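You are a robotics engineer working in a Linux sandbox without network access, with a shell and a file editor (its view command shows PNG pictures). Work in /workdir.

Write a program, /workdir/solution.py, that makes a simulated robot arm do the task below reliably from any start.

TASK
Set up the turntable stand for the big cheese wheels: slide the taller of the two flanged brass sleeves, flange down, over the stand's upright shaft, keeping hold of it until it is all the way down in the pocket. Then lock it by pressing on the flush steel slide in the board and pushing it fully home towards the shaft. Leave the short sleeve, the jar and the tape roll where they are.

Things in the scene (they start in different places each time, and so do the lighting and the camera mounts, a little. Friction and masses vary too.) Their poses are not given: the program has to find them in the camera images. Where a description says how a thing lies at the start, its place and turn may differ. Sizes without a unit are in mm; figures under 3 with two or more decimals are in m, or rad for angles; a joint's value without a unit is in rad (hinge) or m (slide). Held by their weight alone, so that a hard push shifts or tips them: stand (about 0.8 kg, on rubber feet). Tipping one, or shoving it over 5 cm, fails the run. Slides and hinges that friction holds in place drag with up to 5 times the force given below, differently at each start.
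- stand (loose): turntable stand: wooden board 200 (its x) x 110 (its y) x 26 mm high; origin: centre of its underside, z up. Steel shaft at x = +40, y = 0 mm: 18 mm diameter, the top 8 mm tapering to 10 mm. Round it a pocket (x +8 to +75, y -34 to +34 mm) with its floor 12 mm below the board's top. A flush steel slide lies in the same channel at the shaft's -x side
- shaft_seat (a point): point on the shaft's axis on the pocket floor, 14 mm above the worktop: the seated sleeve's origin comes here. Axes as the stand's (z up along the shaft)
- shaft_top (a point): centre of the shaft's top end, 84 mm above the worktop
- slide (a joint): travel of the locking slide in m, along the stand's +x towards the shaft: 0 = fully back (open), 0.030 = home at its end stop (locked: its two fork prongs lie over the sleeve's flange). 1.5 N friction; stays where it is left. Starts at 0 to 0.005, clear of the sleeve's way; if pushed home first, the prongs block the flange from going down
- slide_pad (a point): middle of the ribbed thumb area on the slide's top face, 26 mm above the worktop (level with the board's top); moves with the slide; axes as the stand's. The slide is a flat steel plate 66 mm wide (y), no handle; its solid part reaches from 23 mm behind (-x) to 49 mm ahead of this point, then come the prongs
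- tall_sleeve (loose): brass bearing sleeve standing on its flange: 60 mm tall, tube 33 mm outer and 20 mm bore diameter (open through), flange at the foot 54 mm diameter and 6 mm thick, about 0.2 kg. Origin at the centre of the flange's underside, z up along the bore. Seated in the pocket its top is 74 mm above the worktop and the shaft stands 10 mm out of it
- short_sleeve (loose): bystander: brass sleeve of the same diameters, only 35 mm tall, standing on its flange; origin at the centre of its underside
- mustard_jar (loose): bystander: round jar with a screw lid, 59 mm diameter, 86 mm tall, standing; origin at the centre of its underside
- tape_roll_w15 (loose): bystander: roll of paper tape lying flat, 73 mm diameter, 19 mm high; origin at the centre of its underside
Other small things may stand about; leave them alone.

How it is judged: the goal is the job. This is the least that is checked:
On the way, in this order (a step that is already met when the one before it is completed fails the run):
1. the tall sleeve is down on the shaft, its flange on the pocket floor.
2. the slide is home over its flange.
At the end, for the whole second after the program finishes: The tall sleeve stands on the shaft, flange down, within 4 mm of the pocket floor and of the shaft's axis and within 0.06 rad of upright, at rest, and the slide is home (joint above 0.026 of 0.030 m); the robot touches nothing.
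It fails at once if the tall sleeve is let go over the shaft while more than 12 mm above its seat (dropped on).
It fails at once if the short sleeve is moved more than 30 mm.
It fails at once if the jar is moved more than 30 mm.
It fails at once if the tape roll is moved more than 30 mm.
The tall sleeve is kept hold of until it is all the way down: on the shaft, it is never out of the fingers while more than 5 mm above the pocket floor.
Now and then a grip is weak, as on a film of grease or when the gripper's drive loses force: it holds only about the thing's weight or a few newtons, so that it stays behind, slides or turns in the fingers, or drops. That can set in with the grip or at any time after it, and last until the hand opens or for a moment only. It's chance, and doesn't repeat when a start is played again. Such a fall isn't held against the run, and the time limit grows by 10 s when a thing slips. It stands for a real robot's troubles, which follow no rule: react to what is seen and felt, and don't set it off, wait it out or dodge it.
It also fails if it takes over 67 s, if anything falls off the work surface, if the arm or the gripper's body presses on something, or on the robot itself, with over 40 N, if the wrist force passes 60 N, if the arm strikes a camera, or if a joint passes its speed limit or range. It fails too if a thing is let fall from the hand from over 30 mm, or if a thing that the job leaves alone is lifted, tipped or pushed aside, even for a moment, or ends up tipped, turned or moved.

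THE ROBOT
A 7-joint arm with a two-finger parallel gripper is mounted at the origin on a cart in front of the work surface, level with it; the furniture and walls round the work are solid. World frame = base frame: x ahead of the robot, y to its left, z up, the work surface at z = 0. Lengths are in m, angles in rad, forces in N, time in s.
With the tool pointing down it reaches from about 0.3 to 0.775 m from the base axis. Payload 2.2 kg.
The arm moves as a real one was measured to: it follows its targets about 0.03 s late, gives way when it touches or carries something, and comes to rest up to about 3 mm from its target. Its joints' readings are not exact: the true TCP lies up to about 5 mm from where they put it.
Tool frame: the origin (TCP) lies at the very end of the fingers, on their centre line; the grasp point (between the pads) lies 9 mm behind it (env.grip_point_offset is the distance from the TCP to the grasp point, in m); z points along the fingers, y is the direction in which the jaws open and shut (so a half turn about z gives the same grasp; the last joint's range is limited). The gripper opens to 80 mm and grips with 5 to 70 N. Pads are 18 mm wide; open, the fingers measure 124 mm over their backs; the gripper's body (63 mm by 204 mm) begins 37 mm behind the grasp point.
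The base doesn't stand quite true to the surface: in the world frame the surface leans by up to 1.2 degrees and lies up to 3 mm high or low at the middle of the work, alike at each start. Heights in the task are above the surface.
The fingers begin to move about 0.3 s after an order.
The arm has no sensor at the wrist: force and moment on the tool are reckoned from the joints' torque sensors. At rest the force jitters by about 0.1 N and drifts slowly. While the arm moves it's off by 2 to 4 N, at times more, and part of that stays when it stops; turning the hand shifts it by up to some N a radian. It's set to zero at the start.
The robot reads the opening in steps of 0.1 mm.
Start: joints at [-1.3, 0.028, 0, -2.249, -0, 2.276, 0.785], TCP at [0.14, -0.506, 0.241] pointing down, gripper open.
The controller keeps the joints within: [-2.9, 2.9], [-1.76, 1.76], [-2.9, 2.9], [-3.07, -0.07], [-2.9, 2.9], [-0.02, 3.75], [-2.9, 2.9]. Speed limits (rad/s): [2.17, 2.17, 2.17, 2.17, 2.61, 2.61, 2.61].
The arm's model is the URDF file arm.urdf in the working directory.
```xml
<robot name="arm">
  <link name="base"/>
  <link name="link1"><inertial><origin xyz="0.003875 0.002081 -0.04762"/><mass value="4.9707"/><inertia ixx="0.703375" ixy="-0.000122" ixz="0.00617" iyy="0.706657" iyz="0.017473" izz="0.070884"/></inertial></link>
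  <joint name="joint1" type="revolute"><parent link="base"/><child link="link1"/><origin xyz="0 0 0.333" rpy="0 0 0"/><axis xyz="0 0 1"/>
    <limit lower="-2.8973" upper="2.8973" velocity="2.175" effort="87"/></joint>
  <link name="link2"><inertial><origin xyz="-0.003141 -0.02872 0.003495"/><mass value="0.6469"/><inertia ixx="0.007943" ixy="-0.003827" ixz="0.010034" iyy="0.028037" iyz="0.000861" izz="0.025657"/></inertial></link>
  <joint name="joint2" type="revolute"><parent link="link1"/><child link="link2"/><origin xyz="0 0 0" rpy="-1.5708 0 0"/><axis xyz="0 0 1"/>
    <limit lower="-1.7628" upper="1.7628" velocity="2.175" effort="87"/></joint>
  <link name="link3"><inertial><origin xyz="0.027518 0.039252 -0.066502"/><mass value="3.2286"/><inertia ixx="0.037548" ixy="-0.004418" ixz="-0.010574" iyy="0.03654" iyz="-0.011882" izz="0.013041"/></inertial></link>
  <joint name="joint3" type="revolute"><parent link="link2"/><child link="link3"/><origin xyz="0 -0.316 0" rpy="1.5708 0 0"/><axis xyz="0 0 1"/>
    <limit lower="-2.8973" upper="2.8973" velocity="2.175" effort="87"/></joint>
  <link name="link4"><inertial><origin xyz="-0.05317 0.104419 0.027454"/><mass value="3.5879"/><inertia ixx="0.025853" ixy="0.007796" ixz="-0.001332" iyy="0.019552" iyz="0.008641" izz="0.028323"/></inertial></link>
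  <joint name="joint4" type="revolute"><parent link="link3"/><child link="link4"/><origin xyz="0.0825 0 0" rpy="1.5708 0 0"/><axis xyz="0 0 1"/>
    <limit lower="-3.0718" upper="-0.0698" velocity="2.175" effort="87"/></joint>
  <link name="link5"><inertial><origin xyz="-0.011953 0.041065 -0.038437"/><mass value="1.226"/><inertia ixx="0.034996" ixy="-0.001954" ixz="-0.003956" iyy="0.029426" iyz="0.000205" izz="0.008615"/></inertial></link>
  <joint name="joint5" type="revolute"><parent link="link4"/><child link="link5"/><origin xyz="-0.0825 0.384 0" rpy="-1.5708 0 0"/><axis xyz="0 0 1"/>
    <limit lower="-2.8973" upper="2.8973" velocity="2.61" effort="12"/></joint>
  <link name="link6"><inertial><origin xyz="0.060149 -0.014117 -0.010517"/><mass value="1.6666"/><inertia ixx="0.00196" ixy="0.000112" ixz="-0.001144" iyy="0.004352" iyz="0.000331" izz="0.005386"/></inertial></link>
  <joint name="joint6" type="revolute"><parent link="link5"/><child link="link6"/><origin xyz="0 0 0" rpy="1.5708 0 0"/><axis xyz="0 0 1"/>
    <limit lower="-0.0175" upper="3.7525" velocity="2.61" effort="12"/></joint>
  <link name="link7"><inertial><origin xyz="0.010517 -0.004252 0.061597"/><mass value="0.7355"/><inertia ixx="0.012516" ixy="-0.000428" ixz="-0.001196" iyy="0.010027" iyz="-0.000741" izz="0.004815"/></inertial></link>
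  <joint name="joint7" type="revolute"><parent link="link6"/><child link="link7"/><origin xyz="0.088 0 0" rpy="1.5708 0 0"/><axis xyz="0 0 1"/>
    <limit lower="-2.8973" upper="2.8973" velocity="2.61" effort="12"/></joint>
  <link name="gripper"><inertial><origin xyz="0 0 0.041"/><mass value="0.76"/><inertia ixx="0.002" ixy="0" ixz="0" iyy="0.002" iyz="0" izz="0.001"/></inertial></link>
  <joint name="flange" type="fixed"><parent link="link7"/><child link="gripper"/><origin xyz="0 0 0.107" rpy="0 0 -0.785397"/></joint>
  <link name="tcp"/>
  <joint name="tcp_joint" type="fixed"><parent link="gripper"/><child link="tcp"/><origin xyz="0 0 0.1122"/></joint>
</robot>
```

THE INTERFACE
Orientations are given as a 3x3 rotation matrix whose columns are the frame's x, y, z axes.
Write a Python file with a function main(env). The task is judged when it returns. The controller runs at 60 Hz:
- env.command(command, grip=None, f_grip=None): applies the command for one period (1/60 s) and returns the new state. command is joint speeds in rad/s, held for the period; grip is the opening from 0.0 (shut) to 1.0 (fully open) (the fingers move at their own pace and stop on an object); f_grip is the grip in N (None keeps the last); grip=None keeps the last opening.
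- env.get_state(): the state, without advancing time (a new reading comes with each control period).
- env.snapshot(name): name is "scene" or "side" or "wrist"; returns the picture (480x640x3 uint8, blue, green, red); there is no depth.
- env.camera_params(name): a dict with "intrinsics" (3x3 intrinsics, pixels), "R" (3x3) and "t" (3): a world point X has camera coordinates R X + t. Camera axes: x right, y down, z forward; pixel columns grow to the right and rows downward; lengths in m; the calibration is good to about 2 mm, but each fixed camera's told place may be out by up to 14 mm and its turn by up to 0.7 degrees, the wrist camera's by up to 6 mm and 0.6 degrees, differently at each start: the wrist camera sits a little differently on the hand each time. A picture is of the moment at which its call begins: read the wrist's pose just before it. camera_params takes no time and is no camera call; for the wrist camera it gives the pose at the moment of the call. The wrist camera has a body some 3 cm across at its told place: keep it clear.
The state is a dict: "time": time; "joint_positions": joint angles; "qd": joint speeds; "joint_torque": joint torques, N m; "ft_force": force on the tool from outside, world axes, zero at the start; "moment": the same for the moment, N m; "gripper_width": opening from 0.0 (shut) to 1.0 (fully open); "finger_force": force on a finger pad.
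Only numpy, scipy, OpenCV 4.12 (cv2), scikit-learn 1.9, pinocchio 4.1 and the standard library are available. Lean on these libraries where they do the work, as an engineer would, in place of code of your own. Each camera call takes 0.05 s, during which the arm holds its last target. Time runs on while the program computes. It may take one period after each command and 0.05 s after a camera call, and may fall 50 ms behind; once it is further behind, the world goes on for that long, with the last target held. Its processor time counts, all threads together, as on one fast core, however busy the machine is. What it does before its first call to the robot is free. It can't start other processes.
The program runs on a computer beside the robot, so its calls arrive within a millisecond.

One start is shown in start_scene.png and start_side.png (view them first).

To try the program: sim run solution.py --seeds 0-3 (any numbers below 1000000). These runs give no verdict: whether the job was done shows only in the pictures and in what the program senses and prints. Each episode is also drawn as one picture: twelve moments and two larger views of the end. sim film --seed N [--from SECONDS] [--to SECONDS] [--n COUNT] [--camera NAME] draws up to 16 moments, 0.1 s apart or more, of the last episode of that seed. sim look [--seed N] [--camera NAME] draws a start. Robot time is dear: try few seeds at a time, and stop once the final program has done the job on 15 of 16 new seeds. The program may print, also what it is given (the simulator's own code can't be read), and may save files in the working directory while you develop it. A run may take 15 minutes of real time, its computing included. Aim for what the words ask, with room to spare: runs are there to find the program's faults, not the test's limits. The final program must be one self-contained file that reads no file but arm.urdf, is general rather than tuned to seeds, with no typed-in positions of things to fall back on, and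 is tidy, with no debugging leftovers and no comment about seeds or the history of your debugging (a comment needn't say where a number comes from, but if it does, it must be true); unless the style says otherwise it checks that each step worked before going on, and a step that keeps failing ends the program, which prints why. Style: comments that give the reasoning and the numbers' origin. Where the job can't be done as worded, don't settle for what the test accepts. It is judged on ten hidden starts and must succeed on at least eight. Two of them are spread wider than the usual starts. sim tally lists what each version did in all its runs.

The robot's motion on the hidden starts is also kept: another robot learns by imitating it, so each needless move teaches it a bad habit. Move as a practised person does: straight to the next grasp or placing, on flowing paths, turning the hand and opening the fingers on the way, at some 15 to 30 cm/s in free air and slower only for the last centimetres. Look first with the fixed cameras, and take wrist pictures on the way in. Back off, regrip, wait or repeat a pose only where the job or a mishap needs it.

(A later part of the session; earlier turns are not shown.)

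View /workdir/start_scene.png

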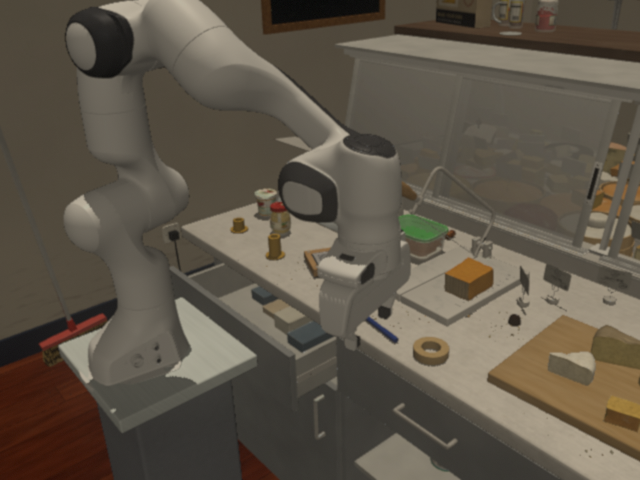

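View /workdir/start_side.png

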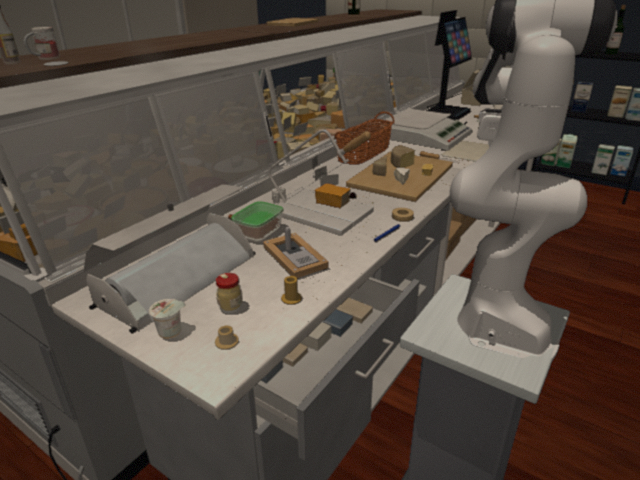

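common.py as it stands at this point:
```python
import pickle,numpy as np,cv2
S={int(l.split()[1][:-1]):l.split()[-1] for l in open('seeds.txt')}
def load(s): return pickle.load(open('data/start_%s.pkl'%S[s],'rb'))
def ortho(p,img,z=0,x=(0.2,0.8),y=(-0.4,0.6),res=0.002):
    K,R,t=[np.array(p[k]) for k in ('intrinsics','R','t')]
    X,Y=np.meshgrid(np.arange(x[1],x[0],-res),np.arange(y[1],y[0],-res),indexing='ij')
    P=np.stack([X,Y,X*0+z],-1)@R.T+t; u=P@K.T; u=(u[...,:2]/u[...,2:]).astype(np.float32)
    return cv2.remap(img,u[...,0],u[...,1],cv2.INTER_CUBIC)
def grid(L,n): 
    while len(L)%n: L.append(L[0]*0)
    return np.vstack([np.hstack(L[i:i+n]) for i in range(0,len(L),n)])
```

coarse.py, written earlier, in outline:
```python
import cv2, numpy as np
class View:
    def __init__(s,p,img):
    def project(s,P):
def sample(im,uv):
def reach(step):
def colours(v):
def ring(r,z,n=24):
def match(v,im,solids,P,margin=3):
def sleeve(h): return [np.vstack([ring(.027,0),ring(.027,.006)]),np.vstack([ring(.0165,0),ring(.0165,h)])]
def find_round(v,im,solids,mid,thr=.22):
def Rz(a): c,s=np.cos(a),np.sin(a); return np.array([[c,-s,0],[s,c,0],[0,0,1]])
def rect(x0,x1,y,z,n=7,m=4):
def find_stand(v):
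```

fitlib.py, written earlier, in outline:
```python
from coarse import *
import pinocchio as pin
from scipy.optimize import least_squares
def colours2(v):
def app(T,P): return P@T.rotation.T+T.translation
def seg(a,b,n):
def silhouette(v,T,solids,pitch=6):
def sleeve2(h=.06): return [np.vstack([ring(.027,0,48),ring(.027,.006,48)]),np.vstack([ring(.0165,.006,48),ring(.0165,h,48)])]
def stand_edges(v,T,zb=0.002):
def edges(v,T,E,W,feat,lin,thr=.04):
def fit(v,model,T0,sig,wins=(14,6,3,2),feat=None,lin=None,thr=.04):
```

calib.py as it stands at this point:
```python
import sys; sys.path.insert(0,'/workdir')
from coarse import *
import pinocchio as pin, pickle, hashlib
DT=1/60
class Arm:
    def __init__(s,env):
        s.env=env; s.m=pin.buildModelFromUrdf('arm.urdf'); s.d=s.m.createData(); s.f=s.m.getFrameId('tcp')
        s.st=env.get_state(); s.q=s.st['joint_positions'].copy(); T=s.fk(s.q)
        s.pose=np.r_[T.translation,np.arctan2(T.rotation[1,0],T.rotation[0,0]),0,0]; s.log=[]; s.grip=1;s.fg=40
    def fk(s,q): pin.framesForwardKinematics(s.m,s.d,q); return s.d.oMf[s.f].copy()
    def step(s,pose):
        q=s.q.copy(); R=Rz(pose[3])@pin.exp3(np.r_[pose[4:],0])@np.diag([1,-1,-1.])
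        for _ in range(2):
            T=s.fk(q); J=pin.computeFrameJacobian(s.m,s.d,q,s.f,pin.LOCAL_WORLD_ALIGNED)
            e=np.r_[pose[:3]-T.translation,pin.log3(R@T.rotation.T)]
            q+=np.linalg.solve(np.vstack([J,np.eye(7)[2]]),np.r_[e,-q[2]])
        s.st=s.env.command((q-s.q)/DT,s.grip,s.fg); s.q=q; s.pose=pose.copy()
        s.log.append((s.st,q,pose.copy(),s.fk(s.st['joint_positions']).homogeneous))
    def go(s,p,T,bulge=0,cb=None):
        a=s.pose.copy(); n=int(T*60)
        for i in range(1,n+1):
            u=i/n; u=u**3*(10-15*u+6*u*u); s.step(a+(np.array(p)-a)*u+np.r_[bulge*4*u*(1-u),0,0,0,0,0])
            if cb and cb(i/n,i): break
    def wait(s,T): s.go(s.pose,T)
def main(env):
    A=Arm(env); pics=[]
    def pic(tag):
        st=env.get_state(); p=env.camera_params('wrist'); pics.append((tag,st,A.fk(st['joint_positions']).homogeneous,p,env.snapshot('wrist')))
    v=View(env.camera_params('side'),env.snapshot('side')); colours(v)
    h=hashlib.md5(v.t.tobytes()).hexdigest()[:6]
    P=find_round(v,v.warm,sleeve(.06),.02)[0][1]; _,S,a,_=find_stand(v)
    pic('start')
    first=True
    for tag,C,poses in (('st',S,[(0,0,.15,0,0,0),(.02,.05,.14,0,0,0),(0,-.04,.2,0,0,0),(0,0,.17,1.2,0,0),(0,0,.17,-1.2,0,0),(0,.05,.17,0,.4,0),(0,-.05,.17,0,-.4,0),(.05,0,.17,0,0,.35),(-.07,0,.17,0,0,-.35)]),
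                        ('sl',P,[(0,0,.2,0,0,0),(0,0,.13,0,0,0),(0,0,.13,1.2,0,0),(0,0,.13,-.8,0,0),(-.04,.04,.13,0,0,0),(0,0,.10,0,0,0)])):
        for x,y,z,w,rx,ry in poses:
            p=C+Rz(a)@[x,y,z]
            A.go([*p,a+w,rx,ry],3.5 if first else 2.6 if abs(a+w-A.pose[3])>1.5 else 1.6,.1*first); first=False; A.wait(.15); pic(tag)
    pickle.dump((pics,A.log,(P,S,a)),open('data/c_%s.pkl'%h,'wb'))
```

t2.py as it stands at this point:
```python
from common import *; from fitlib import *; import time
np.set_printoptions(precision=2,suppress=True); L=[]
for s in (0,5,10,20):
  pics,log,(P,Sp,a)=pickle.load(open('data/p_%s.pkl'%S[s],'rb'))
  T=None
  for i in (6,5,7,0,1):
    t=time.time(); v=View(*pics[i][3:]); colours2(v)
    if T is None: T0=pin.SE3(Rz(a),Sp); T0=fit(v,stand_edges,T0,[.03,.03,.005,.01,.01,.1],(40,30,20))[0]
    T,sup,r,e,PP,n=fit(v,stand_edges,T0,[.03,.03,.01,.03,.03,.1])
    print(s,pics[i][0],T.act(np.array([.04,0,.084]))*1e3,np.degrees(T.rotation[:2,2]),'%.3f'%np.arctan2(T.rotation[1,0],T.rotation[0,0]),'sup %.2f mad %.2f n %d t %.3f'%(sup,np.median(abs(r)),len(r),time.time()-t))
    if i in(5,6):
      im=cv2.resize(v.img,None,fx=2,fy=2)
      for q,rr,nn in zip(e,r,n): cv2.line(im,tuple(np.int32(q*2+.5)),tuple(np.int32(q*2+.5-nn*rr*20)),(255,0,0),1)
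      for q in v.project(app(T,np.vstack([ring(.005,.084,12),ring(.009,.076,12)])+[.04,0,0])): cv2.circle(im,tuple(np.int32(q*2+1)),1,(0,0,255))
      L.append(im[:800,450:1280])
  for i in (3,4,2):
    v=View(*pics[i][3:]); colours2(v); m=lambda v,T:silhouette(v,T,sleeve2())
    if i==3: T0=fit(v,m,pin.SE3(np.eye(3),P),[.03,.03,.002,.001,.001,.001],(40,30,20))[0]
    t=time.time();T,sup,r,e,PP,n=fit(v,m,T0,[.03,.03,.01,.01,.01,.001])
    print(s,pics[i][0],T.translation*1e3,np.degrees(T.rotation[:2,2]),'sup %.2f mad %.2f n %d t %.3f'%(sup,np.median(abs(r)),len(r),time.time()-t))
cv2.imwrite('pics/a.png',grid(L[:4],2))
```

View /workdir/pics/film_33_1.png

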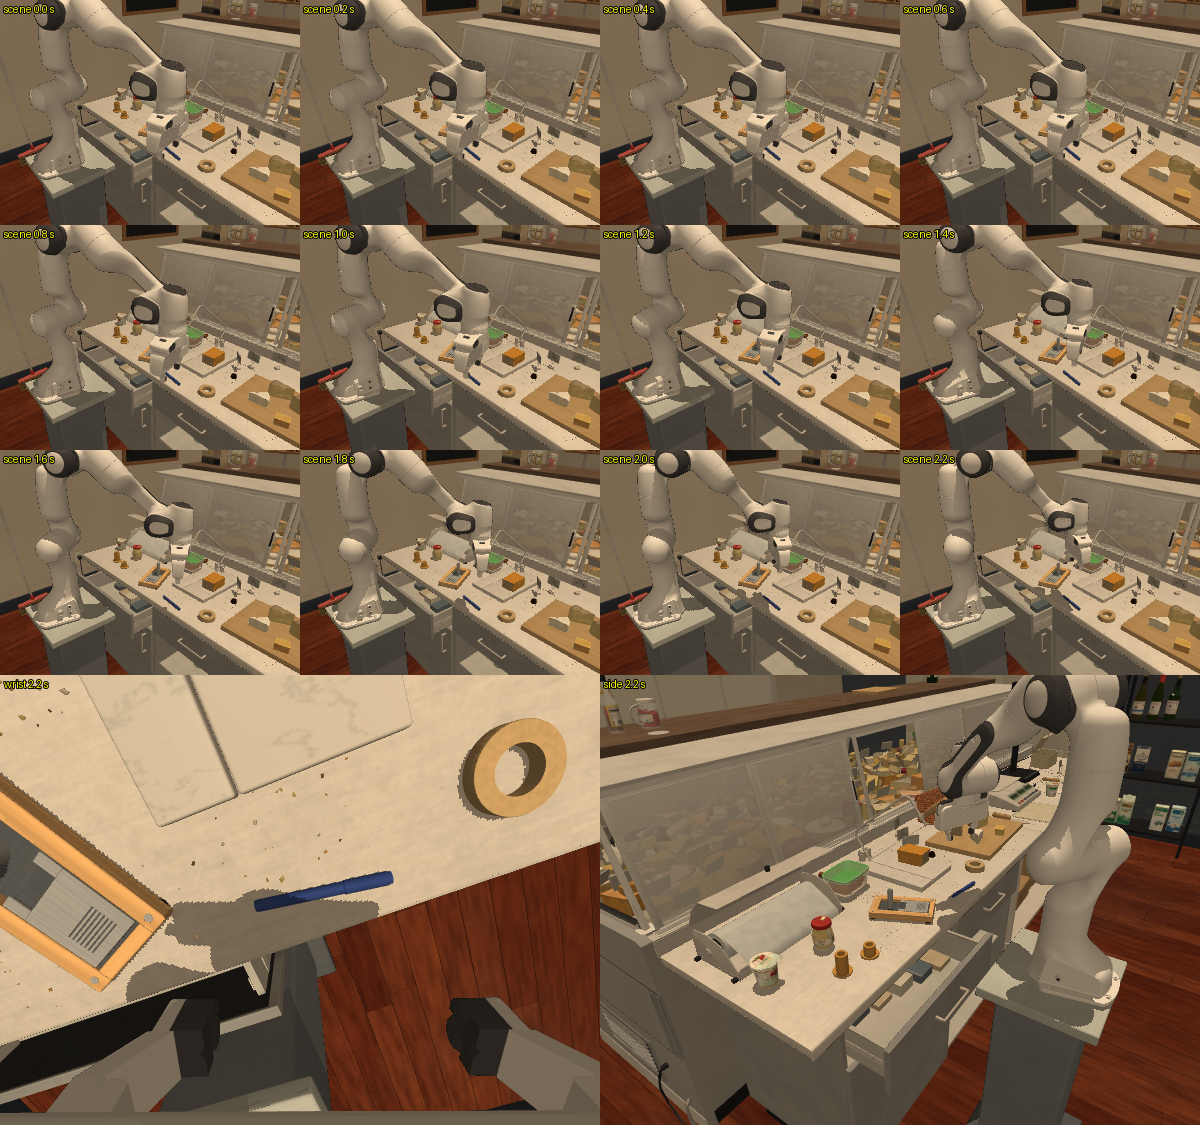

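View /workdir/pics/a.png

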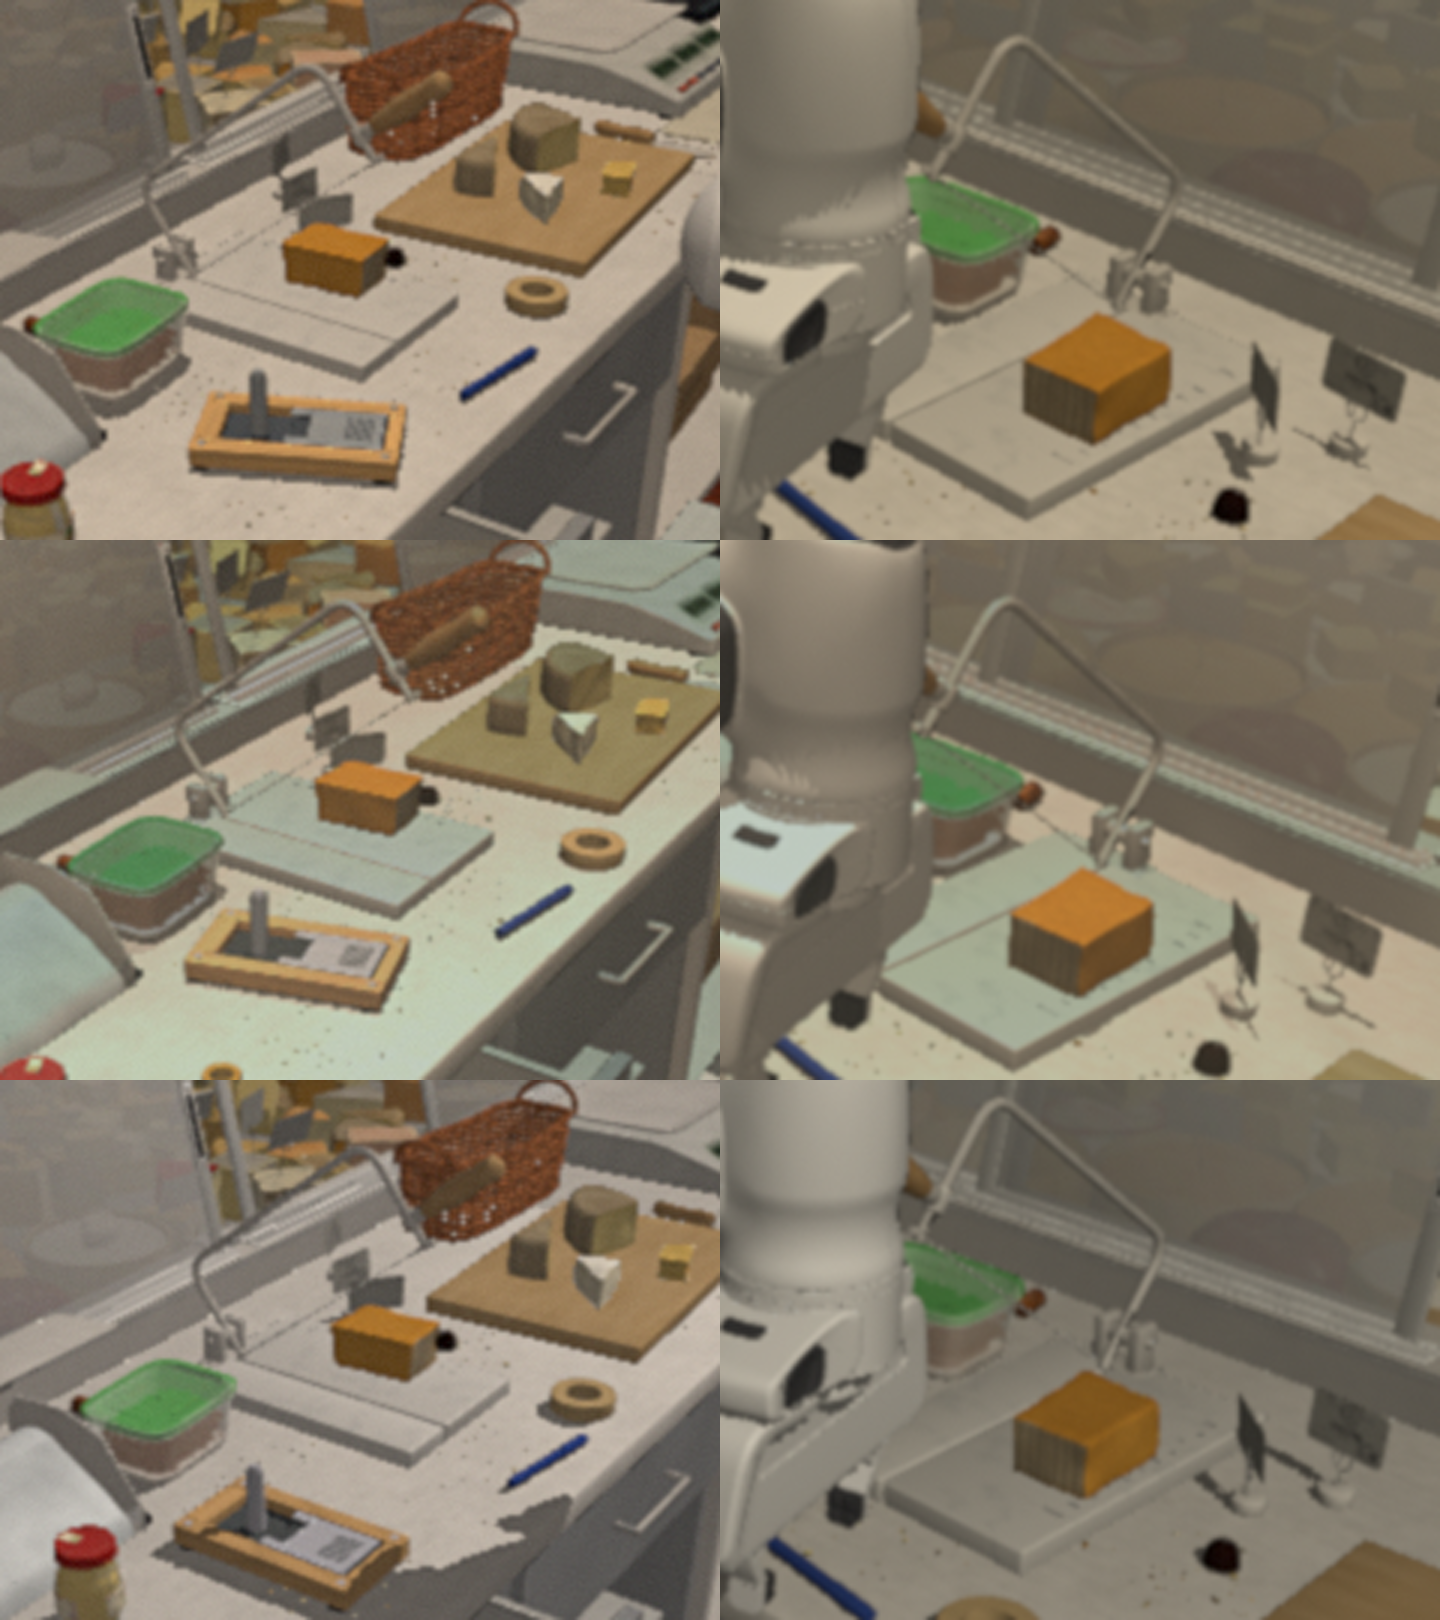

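```bash
cd /workdir; cat > t3.py <<'E'
from common import *; from coarse import *
np.set_printoptions(precision=3,suppress=True)
def tri(s,a,b):
    D=load(s); v=[View(*D[n]) for n in('side','scene')]
    X=cv2.triangulatePoints(*[x.K@np.c_[x.R,x.t] for x in v],np.array([220+a[0]/3,100+a[1]/3]),np.array([340+(b[0]-720)/3,150+b[1]/3])); return (X[:3]/X[3]).ravel()
print('hbase',tri(1,(365,132),(945,135)),tri(8,(398,665-540),(935,700-540)),tri(20,(415,1220-1080),(940,1205-1080)))
print('apex',tri(1,(315,68),(1020,40)),tri(8,(345,605-540),(1010,600-540)),tri(20,(365,1150-1080),(1003,1100-1080)))
print('hinge',tri(1,(190,270),(1122,305)),tri(8,(225,805-540),(1102,865-540)))
print('corner',tri(1,(362,362),(885,420)),tri(8,(397,905-540),(885,968-540)))
print('corner2',tri(1,(457,295),(1028,497)),tri(8,(492,832-540),(1015,1050-540)))
for s,tip,tc in((1,(450,78),2.17),(8,(487,612-540),1.92),(20,(503,1162-1080),1.83)):
    v=View(*load(s)['side']); d=v.R.T@np.linalg.solve(v.K,[220+tip[0]/3,100+tip[1]/3,1]); print('tip',v.eye+d*(-.22-v.eye[1])/d[1])
    colours(v); _,Sp,a,_=find_stand(v)
    u=(tc-.25)/3.5; u=u**3*(10-15*u+6*u*u); p0=np.array([.14,-.506,.241,-1.3]); p=p0+(np.r_[Sp[:2],.15,a]-p0)*u+[.4*u*(1-u),0,0,0]
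    print(s,p,'body ends',p[:3]+Rz(p[3])@[0,.102,.046],'cam',p[:3]+Rz(p[3])@[.072,.0156,.092])
E
python t3.py
```

```text
hbase [ 0.543 -0.229  0.254] [ 0.541 -0.243  0.259] [ 0.566 -0.233  0.25 ]
apex [ 0.608 -0.236  0.311] [ 0.61  -0.245  0.318] [ 0.629 -0.234  0.315]
hinge [ 0.779 -0.231  0.043] [ 0.775 -0.247  0.051]
corner [ 0.528 -0.201  0.01 ] [ 0.534 -0.221  0.015]
corner2 [ 0.504 -0.365  0.029] [ 0.502 -0.381  0.039]
tip [ 0.442 -0.22   0.323]
1 [ 0.445 -0.218  0.187 -0.282] body ends [ 0.474 -0.12   0.233] cam [ 0.519 -0.223  0.279]
tip [ 0.435 -0.22   0.34 ]
8 [ 0.421 -0.303  0.199 -0.601] body ends [ 0.479 -0.218  0.245] cam [ 0.489 -0.33   0.291]
tip [ 0.462 -0.22   0.331]
20 [ 0.398 -0.288  0.204 -0.75 ] body ends [ 0.468 -0.213  0.25 ] cam [ 0.462 -0.326  0.296]
```

```bash
cd /workdir; python - <<'E'
s=open('calib.py').read()
s=s.replace("    first=True\n","    first=False; A.go([.36,0,.2,a,0,0],2.8,.02)\n").replace("(0,-.04,.2,0,0,0),(0,0,.17,1.2,0,0),(0,0,.17,-1.2,0,0)","(0,-.02,.2,0,0,0),(0,0,.17,1.2,0,0),(0,0,.17,-1.,0,0)").replace("(0,.05,.17,0,.4,0),(0,-.05,.17,0,-.4,0)","(0,.05,.17,0,-.35,0)")
open('calib.py','w').write(s)
E
sim run calib.py --seeds 2,9,20
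python -c "
from common import *
pics,log,_=pickle.load(open('data/c_%s.pkl'%S[9],'rb'))
cv2.imwrite('pics/a.png',grid([cv2.resize(p[4],None,fx=.7,fy=.7) for p in pics],4))
D=load(2)
cv2.imwrite('pics/b.png',np.hstack([cv2.resize(D['side'][1][280:380,130:230],None,fx=6,fy=6,interpolation=cv2.INTER_CUBIC),cv2.resize(D['scene'][1][150:250,210:310],None,fx=6,fy=6,interpolation=cv2.INTER_CUBIC)]))
"
```

View /workdir/pics/a.png

View /workdir/pics/b.png

```text
seed 2: ran (31.5 s, 0.1 s of it while the program computed)
  peaks (forces smoothed over 0.04 s; joint_speed as a share of its limit): {'wrist_N': 1.31, 'joint_speed': 0.61}
seed 9: ran (31.52 s, 0.12 s of it while the program computed)
  peaks (forces smoothed over 0.04 s; joint_speed as a share of its limit): {'wrist_N': 1.04, 'joint_speed': 0.61}
seed 20: ran (31.49 s, 0.09 s of it while the program computed)
  peaks (forces smoothed over 0.04 s; joint_speed as a share of its limit): {'wrist_N': 1.25, 'joint_speed': 0.61}
seed 2 drawn, picture: /workdir/pics/film_36_2.png
seed 9 drawn, picture: /workdir/pics/film_36_9.png
seed 20 drawn, picture: /workdir/pics/film_36_20.png
3 run
```

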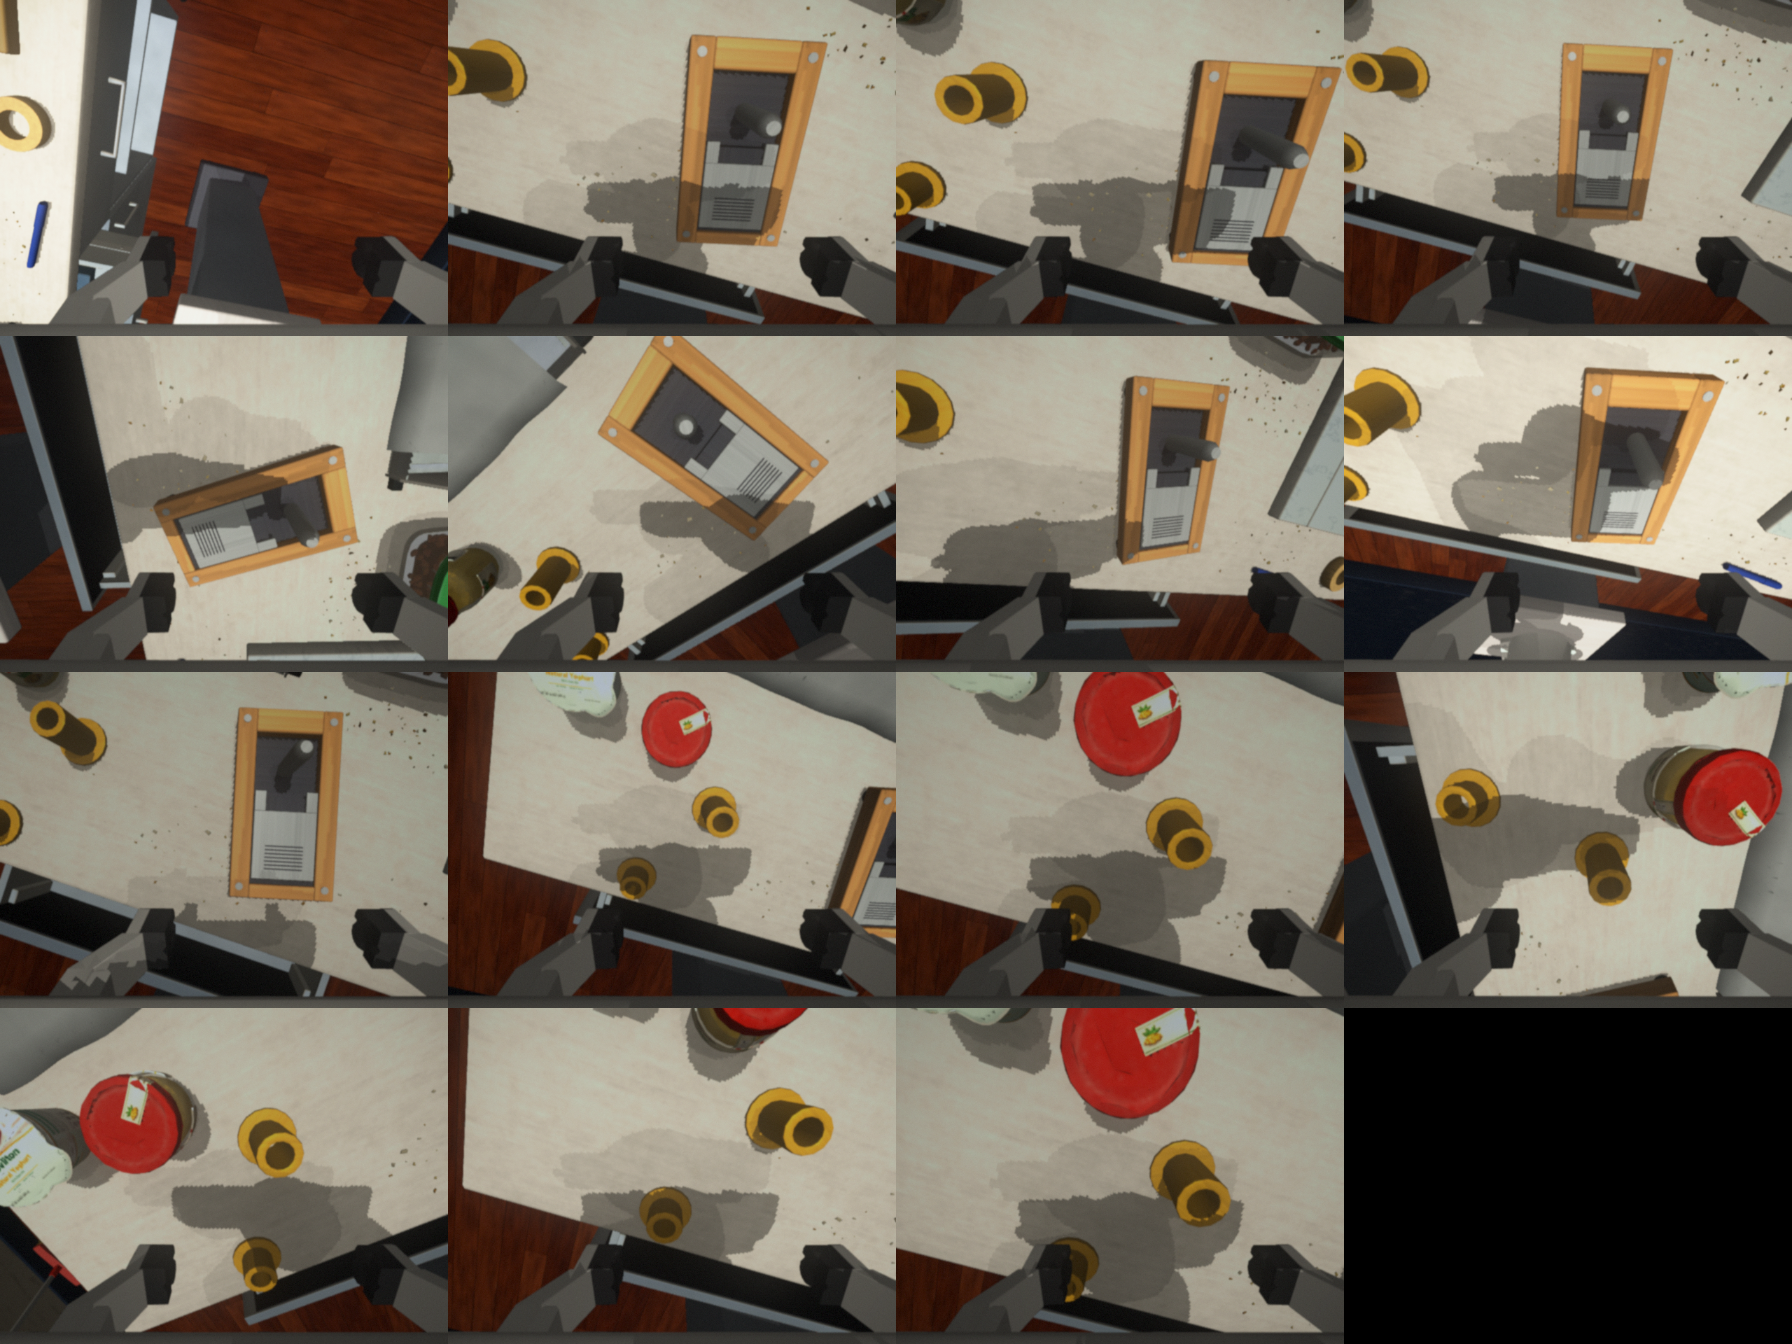

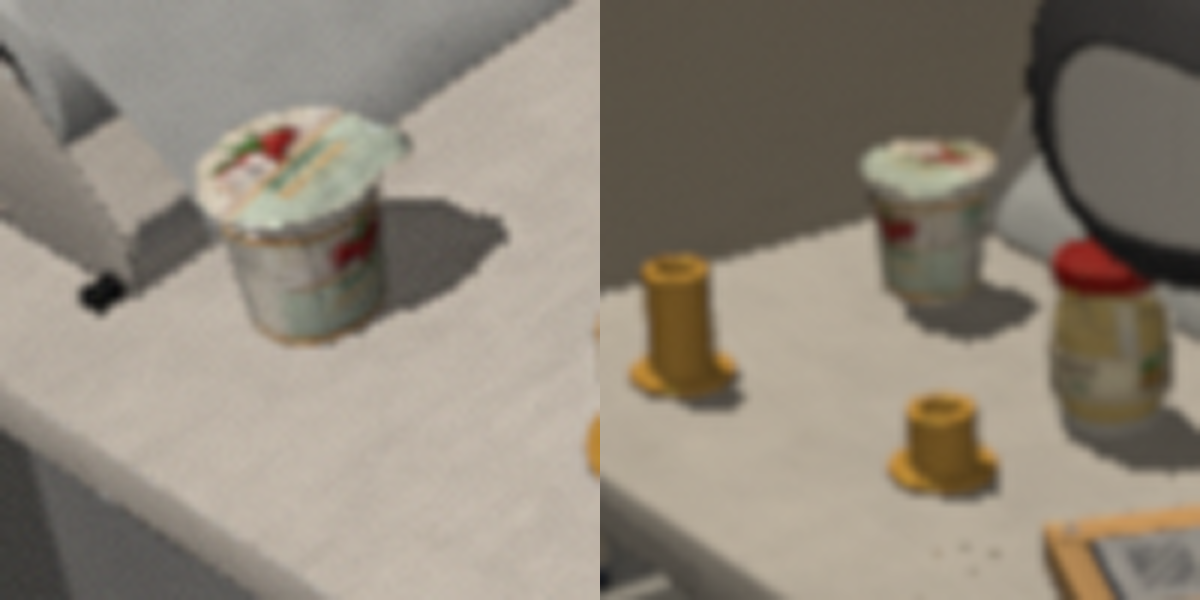

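```bash
cd /workdir; cat > ba.py <<'E'
from common import *; from fitlib import *; import sys
np.set_printoptions(precision=2,suppress=True,linewidth=150)
obs=[]; X0=[]; seeds=(2,9,20); M0=None
def cat_st(P):
    out=(abs(P[:,0])>.099)|(abs(P[:,1])>.054); top=P[:,2]>.0259; bot=P[:,2]<.0021
    c=np.where(out,np.where(top,0,np.where(bot,1,-1)),np.where(P[:,0]<.005,2,np.where(top,3,4)))
    d=np.zeros_like(P); 
    ex=(abs(P[:,0])>.0999)|(~out&(P[:,0]>.074)); d[ex,0]=np.sign(P[ex,0]); d[~ex,1]=np.sign(P[~ex,1])
    return c,d
def cat_sl(P):
    r=np.hypot(P[:,0],P[:,1]); c=np.where(r>.02,np.where(P[:,2]>.003,5,6),np.where(P[:,2]>.059,7,8))
    return c,np.c_[P[:,:2]/r[:,None],0*r]
for k,s in enumerate(seeds):
  pics,log,(P,Sp,a)=pickle.load(open('data/c_%s.pkl'%S[s],'rb')); T0={}
  for tag,st,H,p,im in pics[1:]:
    v=View(p,im); colours2(v); m=stand_edges if tag=='st' else (lambda v,T:silhouette(v,T,sleeve2(),4))
    if M0 is None: M0=pin.SE3(H).inverse()*pin.SE3(v.R.T,v.eye)
    if tag not in T0: T0[tag]=fit(v,m,pin.SE3(Rz(a),Sp) if tag=='st' else pin.SE3(np.eye(3),P),[.03,.03,.005,.001,.001,.1 if tag=='st' else 1e-4],(50,40,30,20,8,4))[0]
    T,sup,r,e,PP,n=fit(v,m,T0[tag],[.01,.01,.01,.01,.01,.02 if tag=='st' else 1e-4],(20,10,5,3))
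    c,d=(cat_st if tag=='st' else cat_sl)(PP); g=c>=0
    if sup>.5: obs.append((k,tag,pin.SE3(H),v.K,PP[g],c[g],d[g],e[g],n[g]))
    else: print('skip',s,tag,sup)
  X0.append(T0)
N=len(obs)
def unpack(x): return x[:5],x[5:23].reshape(9,2)*1e-3,x[23:23+15*3].reshape(3,15),x[68:].reshape(N,6)
def se(x): return pin.SE3(pin.exp3(x[3:]*1e-2),x[:3]*1e-3)
def res(x,full=False):
    cam,geo,per,jit=unpack(x); R=[]
    for i,(k,tag,H,K,P,c,d,e,n) in enumerate(obs):
        Ts=X0[k]['st']*se(per[k,6:12]); T=Ts if tag=='st' else pin.SE3(Ts.rotation@X0[k]['st'].rotation.T@X0[k]['sl'].rotation,X0[k]['sl'].translation+per[k,12:]*1e-3)
        C=H*se(jit[i])*pin.SE3(M0.rotation@pin.exp3(per[k,3:6]*1e-2),M0.translation+per[k,:3]*1e-3)
        Q=app(C.inverse()*T,P+d*geo[c,:1]+geo[c,1:]*[0,0,1]); u=Q[:,:2]/Q[:,2:]; r2=(u**2).sum(1,keepdims=True)
        u=u*(1+cam[3]*1e-2*r2)*K[0,0]*(1+cam[0]*1e-2)+K[:2,2]+cam[1:3]
        R.append(((u-e)*n).sum(1)+cam[4])
    if full: return R
    r=np.concatenate(R); r=np.sign(r)*.5*np.sqrt(np.log1p((r/.5)**2))/.4
    return np.r_[r,cam/[1,3,3,5,.3],(geo*1e3/[1,2]).ravel(),(per[:,:6]/[5,5,5,1,1,1]).ravel(),(jit/[.3,.3,.3,.1,.1,.1]).ravel()]
x=least_squares(res,np.zeros(68+6*N),method='lm').x
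cam,geo,per,jit=unpack(x); print('f%,cx,cy,k1%,bias',cam); print('geo',geo*1e3); print('mount',per[:,:6]); print('jit',jit.std(0))
print([round(np.median(abs(r)),2) for r in res(x,True)])
for k in range(3):
    T=X0[k]['st']*se(per[k,6:12]); print(T.translation*1e3,np.degrees(T.rotation[:2,2]),X0[k]['sl'].translation*1e3+per[k,12:])
pickle.dump((M0.homogeneous,per,cam),open('data/ba.pkl','wb')); print(M0.translation*1e3)
E
time python ba.py
```

```text
skip 9 st 0.25925925925925924
skip 9 st 0.2608695652173913
skip 9 st 0.2605633802816901
skip 9 st 0.2635135135135135
skip 9 st 0.24516129032258063
skip 9 st 0.23076923076923078
skip 9 st 0.2482758620689655
skip 9 st 0.24324324324324326
f%,cx,cy,k1%,bias [-0.29  0.55  0.92 -0.44 -0.23]
geo [[-0.23 -0.66]
 [-0.46  3.03]
 [-0.15 -1.22]
 [-0.17 -0.85]
 [ 0.12 -0.3 ]
 [-0.46 -1.84]
 [-0.44  2.82]
 [-0.16 -1.15]
 [-0.13  0.16]]
mount [[ 4.14 -0.39  0.9  -0.03 -0.18 -0.29]
 [ 0.   -2.47 -0.13 -0.6   0.14 -0.47]
 [-1.84 -1.04  3.52  0.64  0.68  0.02]]
jit [0.11 0.14 0.18 0.03 0.04 0.02]
[np.float64(0.07), np.float64(0.17), np.float64(0.09), np.float64(0.1), np.float64(0.12), np.float64(0.08), np.float64(0.08), np.float64(0.11), np.float64(0.09), np.float64(0.14), np.float64(0.14), np.float64(0.17), np.float64(0.17), np.float64(0.16), np.float64(0.1), np.float64(0.16), np.float64(0.13), np.float64(0.16), np.float64(0.19), np.float64(0.2), np.float64(0.09), np.float64(0.12), np.float64(0.09), np.float64(0.14), np.float64(0.12), np.float64(0.16), np.float64(0.12), np.float64(0.1), np.float64(0.12), np.float64(0.23), np.float64(0.15), np.float64(0.15), np.float64(0.2), np.float64(0.25)]
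[518.72  49.5   -3.45] [-0.64  0.1 ] [433.05 423.57  -4.28]
[509.76  64.1   -3.96] [-0.68  0.07] [512.8  277.67   0.44]
[520.28  31.56  -3.69] [-0.73 -0.03] [398.54 330.35  -4.42]
[ 72.34 -15.61 -91.94]

real	0m43.685s
user	0m43.076s
sys	0m1.449s
```

```bash
cd /workdir; python -c "
from common import *
ims=[load(2)['wrist'][1],load(20)['wrist'][1]]
L=[]
for im in ims:
  for x0 in (170,480):
    L.append(im[320:440,x0:x0+120])
pics,log,_=pickle.load(open('data/p_%s.pkl'%S[20],'rb'))
L.append(pics[7][4][320:440,330:450]); print(pics[7][1]['gripper_width'])
L=[cv2.resize(np.uint8(255*(x/255.)**.6),None,fx=5,fy=5,interpolation=cv2.INTER_CUBIC) for x in L]
cv2.imwrite('pics/a.png',grid([L[0],L[1],L[4],L[2],L[3]],3))
"
```

View /workdir/pics/a.png

```text
0.005366459627329193
```

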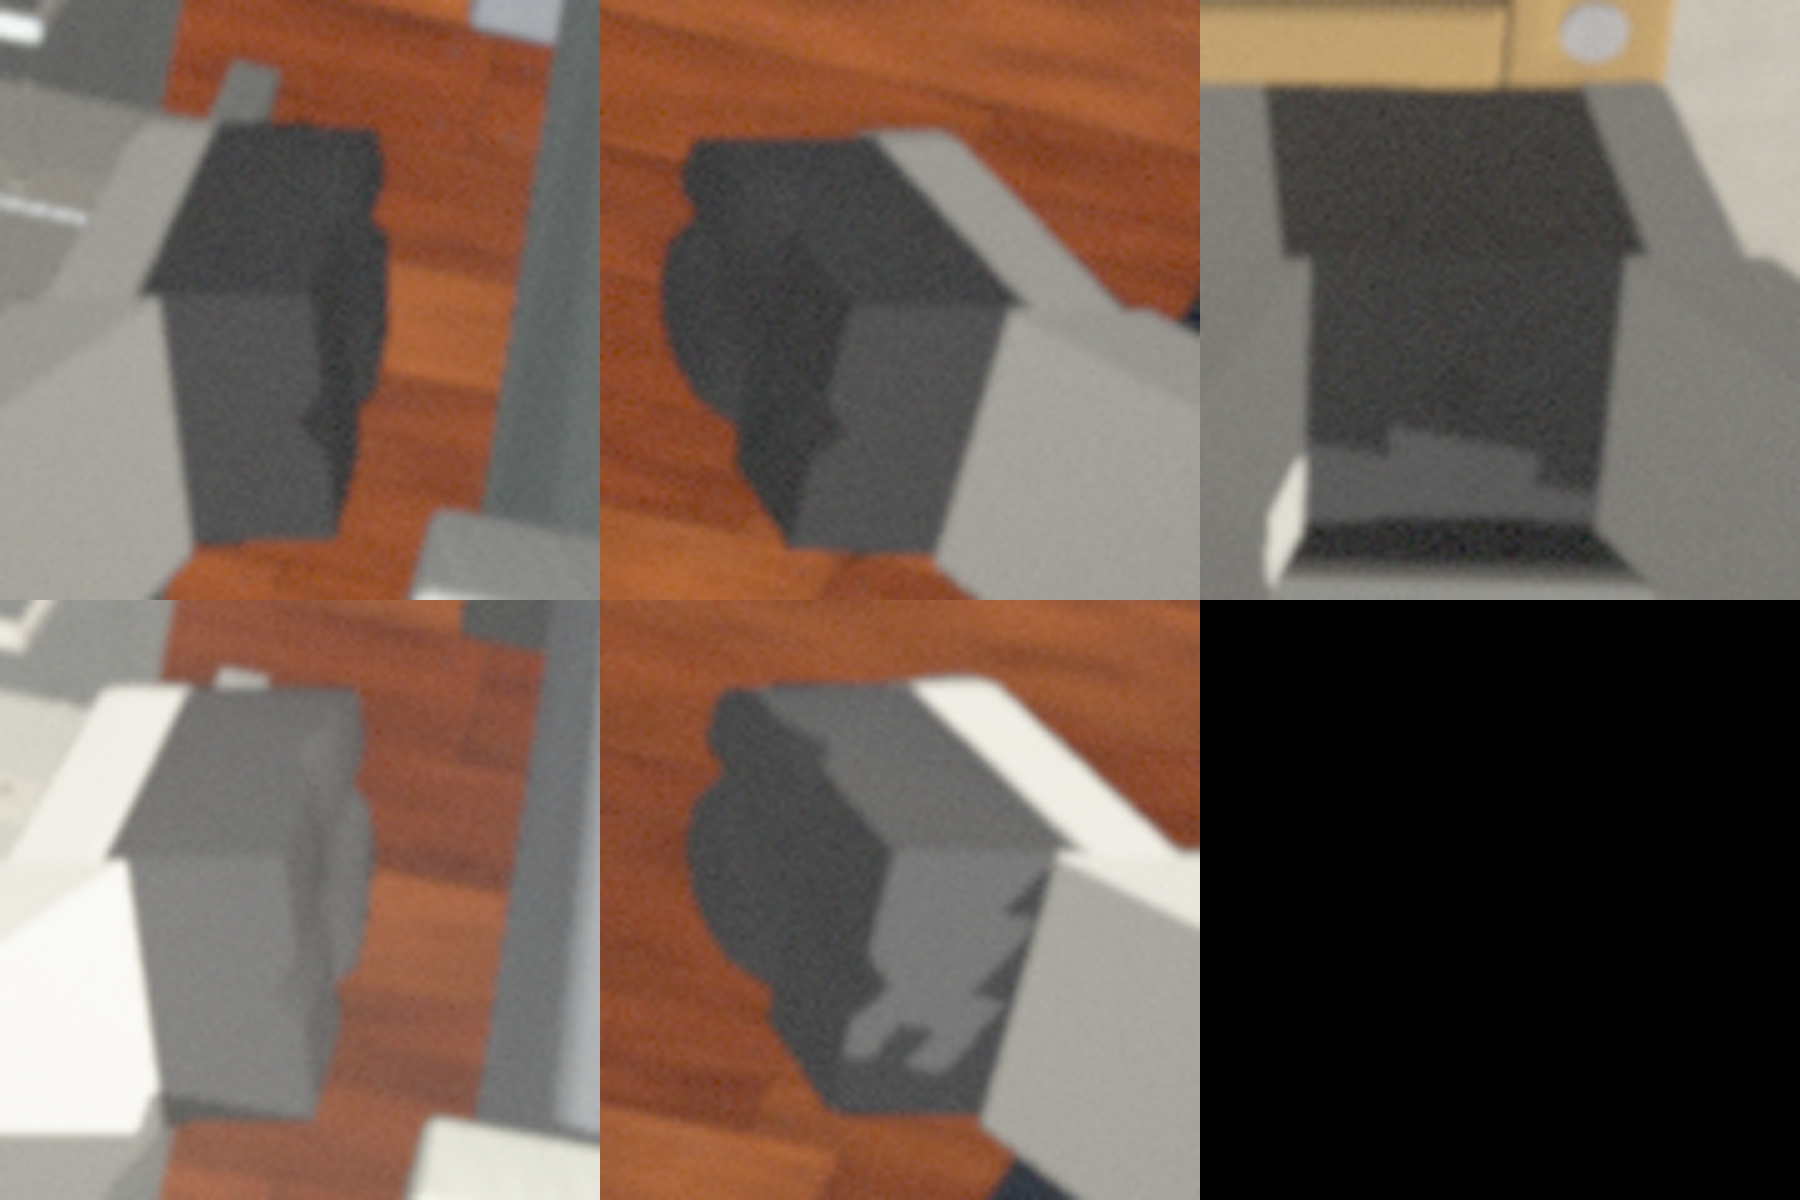

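```bash
cd /workdir; cat > t4.py <<'E'
from common import *; from fitlib import *
np.set_printoptions(precision=2,suppress=True,linewidth=150)
M0,per,cam=pickle.load(open('data/ba.pkl','rb')); M0=pin.SE3(M0); K=np.array(load(2)['wrist'][0]['intrinsics'])
O=[(0,-1,.04,170,[(218,125),(143,293),(160,300),(194,545)]),(0,1,.04,480,[(268,135),(427,303),(408,312),(336,552)]),
(2,-1,.04,170,[(192,88),(108,258),(128,263),(162,505)]),(2,1,.04,480,[(310,82),(480,250),(458,258),(381,513)]),
(2,-1,.0002,330,[(67,90),(88,254),(111,260),(107,520)]),(2,1,.0002,330,[(385,85),(447,252),(424,258),(395,520)])]
def res(x,O):
    R=[]
    for k,sg,w,x0,px in O:
        C=pin.SE3(M0.rotation@pin.exp3(per[k,3:6]*1e-2),M0.translation+per[k,:3]*1e-3)
        P=(x.reshape(4,3)*1e-3+[0,w,0])*[1,sg,1]; u=app(C.inverse(),P)@K.T; R.append(u[:,:2]/u[:,2:]-((np.array(px)+.5)/5-.5+[x0,320]))
    return np.ravel(R)
r=least_squares(res,np.tile([9.,8,-10],4),args=(O,)); print(r.x.reshape(4,3)); print(r.fun.reshape(6,8))
E
python t4.py
```

```text
[[  8.48   8.93  -2.36]
 [  8.9    8.76 -16.84]
 [  8.65   7.65 -17.05]
 [ -8.02   7.49 -17.26]]
[[-0.66  0.6  -1.09  0.36 -0.49  0.3  -0.29 -0.75]
 [-0.16 -0.13 -1.01 -0.08 -1.1  -0.57 -0.72 -0.57]
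 [-1.15 -0.16 -1.07 -0.52 -0.83 -0.14  0.01  2.78]
 [-0.41  0.44 -0.13  0.18  0.25 -0.03  0.64  0.05]
 [ 0.27 -0.81  0.79 -0.09  0.62  0.08  0.03 -0.7 ]
 [-0.95  0.08 -0.23  0.15  0.13  0.34 -0.18 -0.88]]
```

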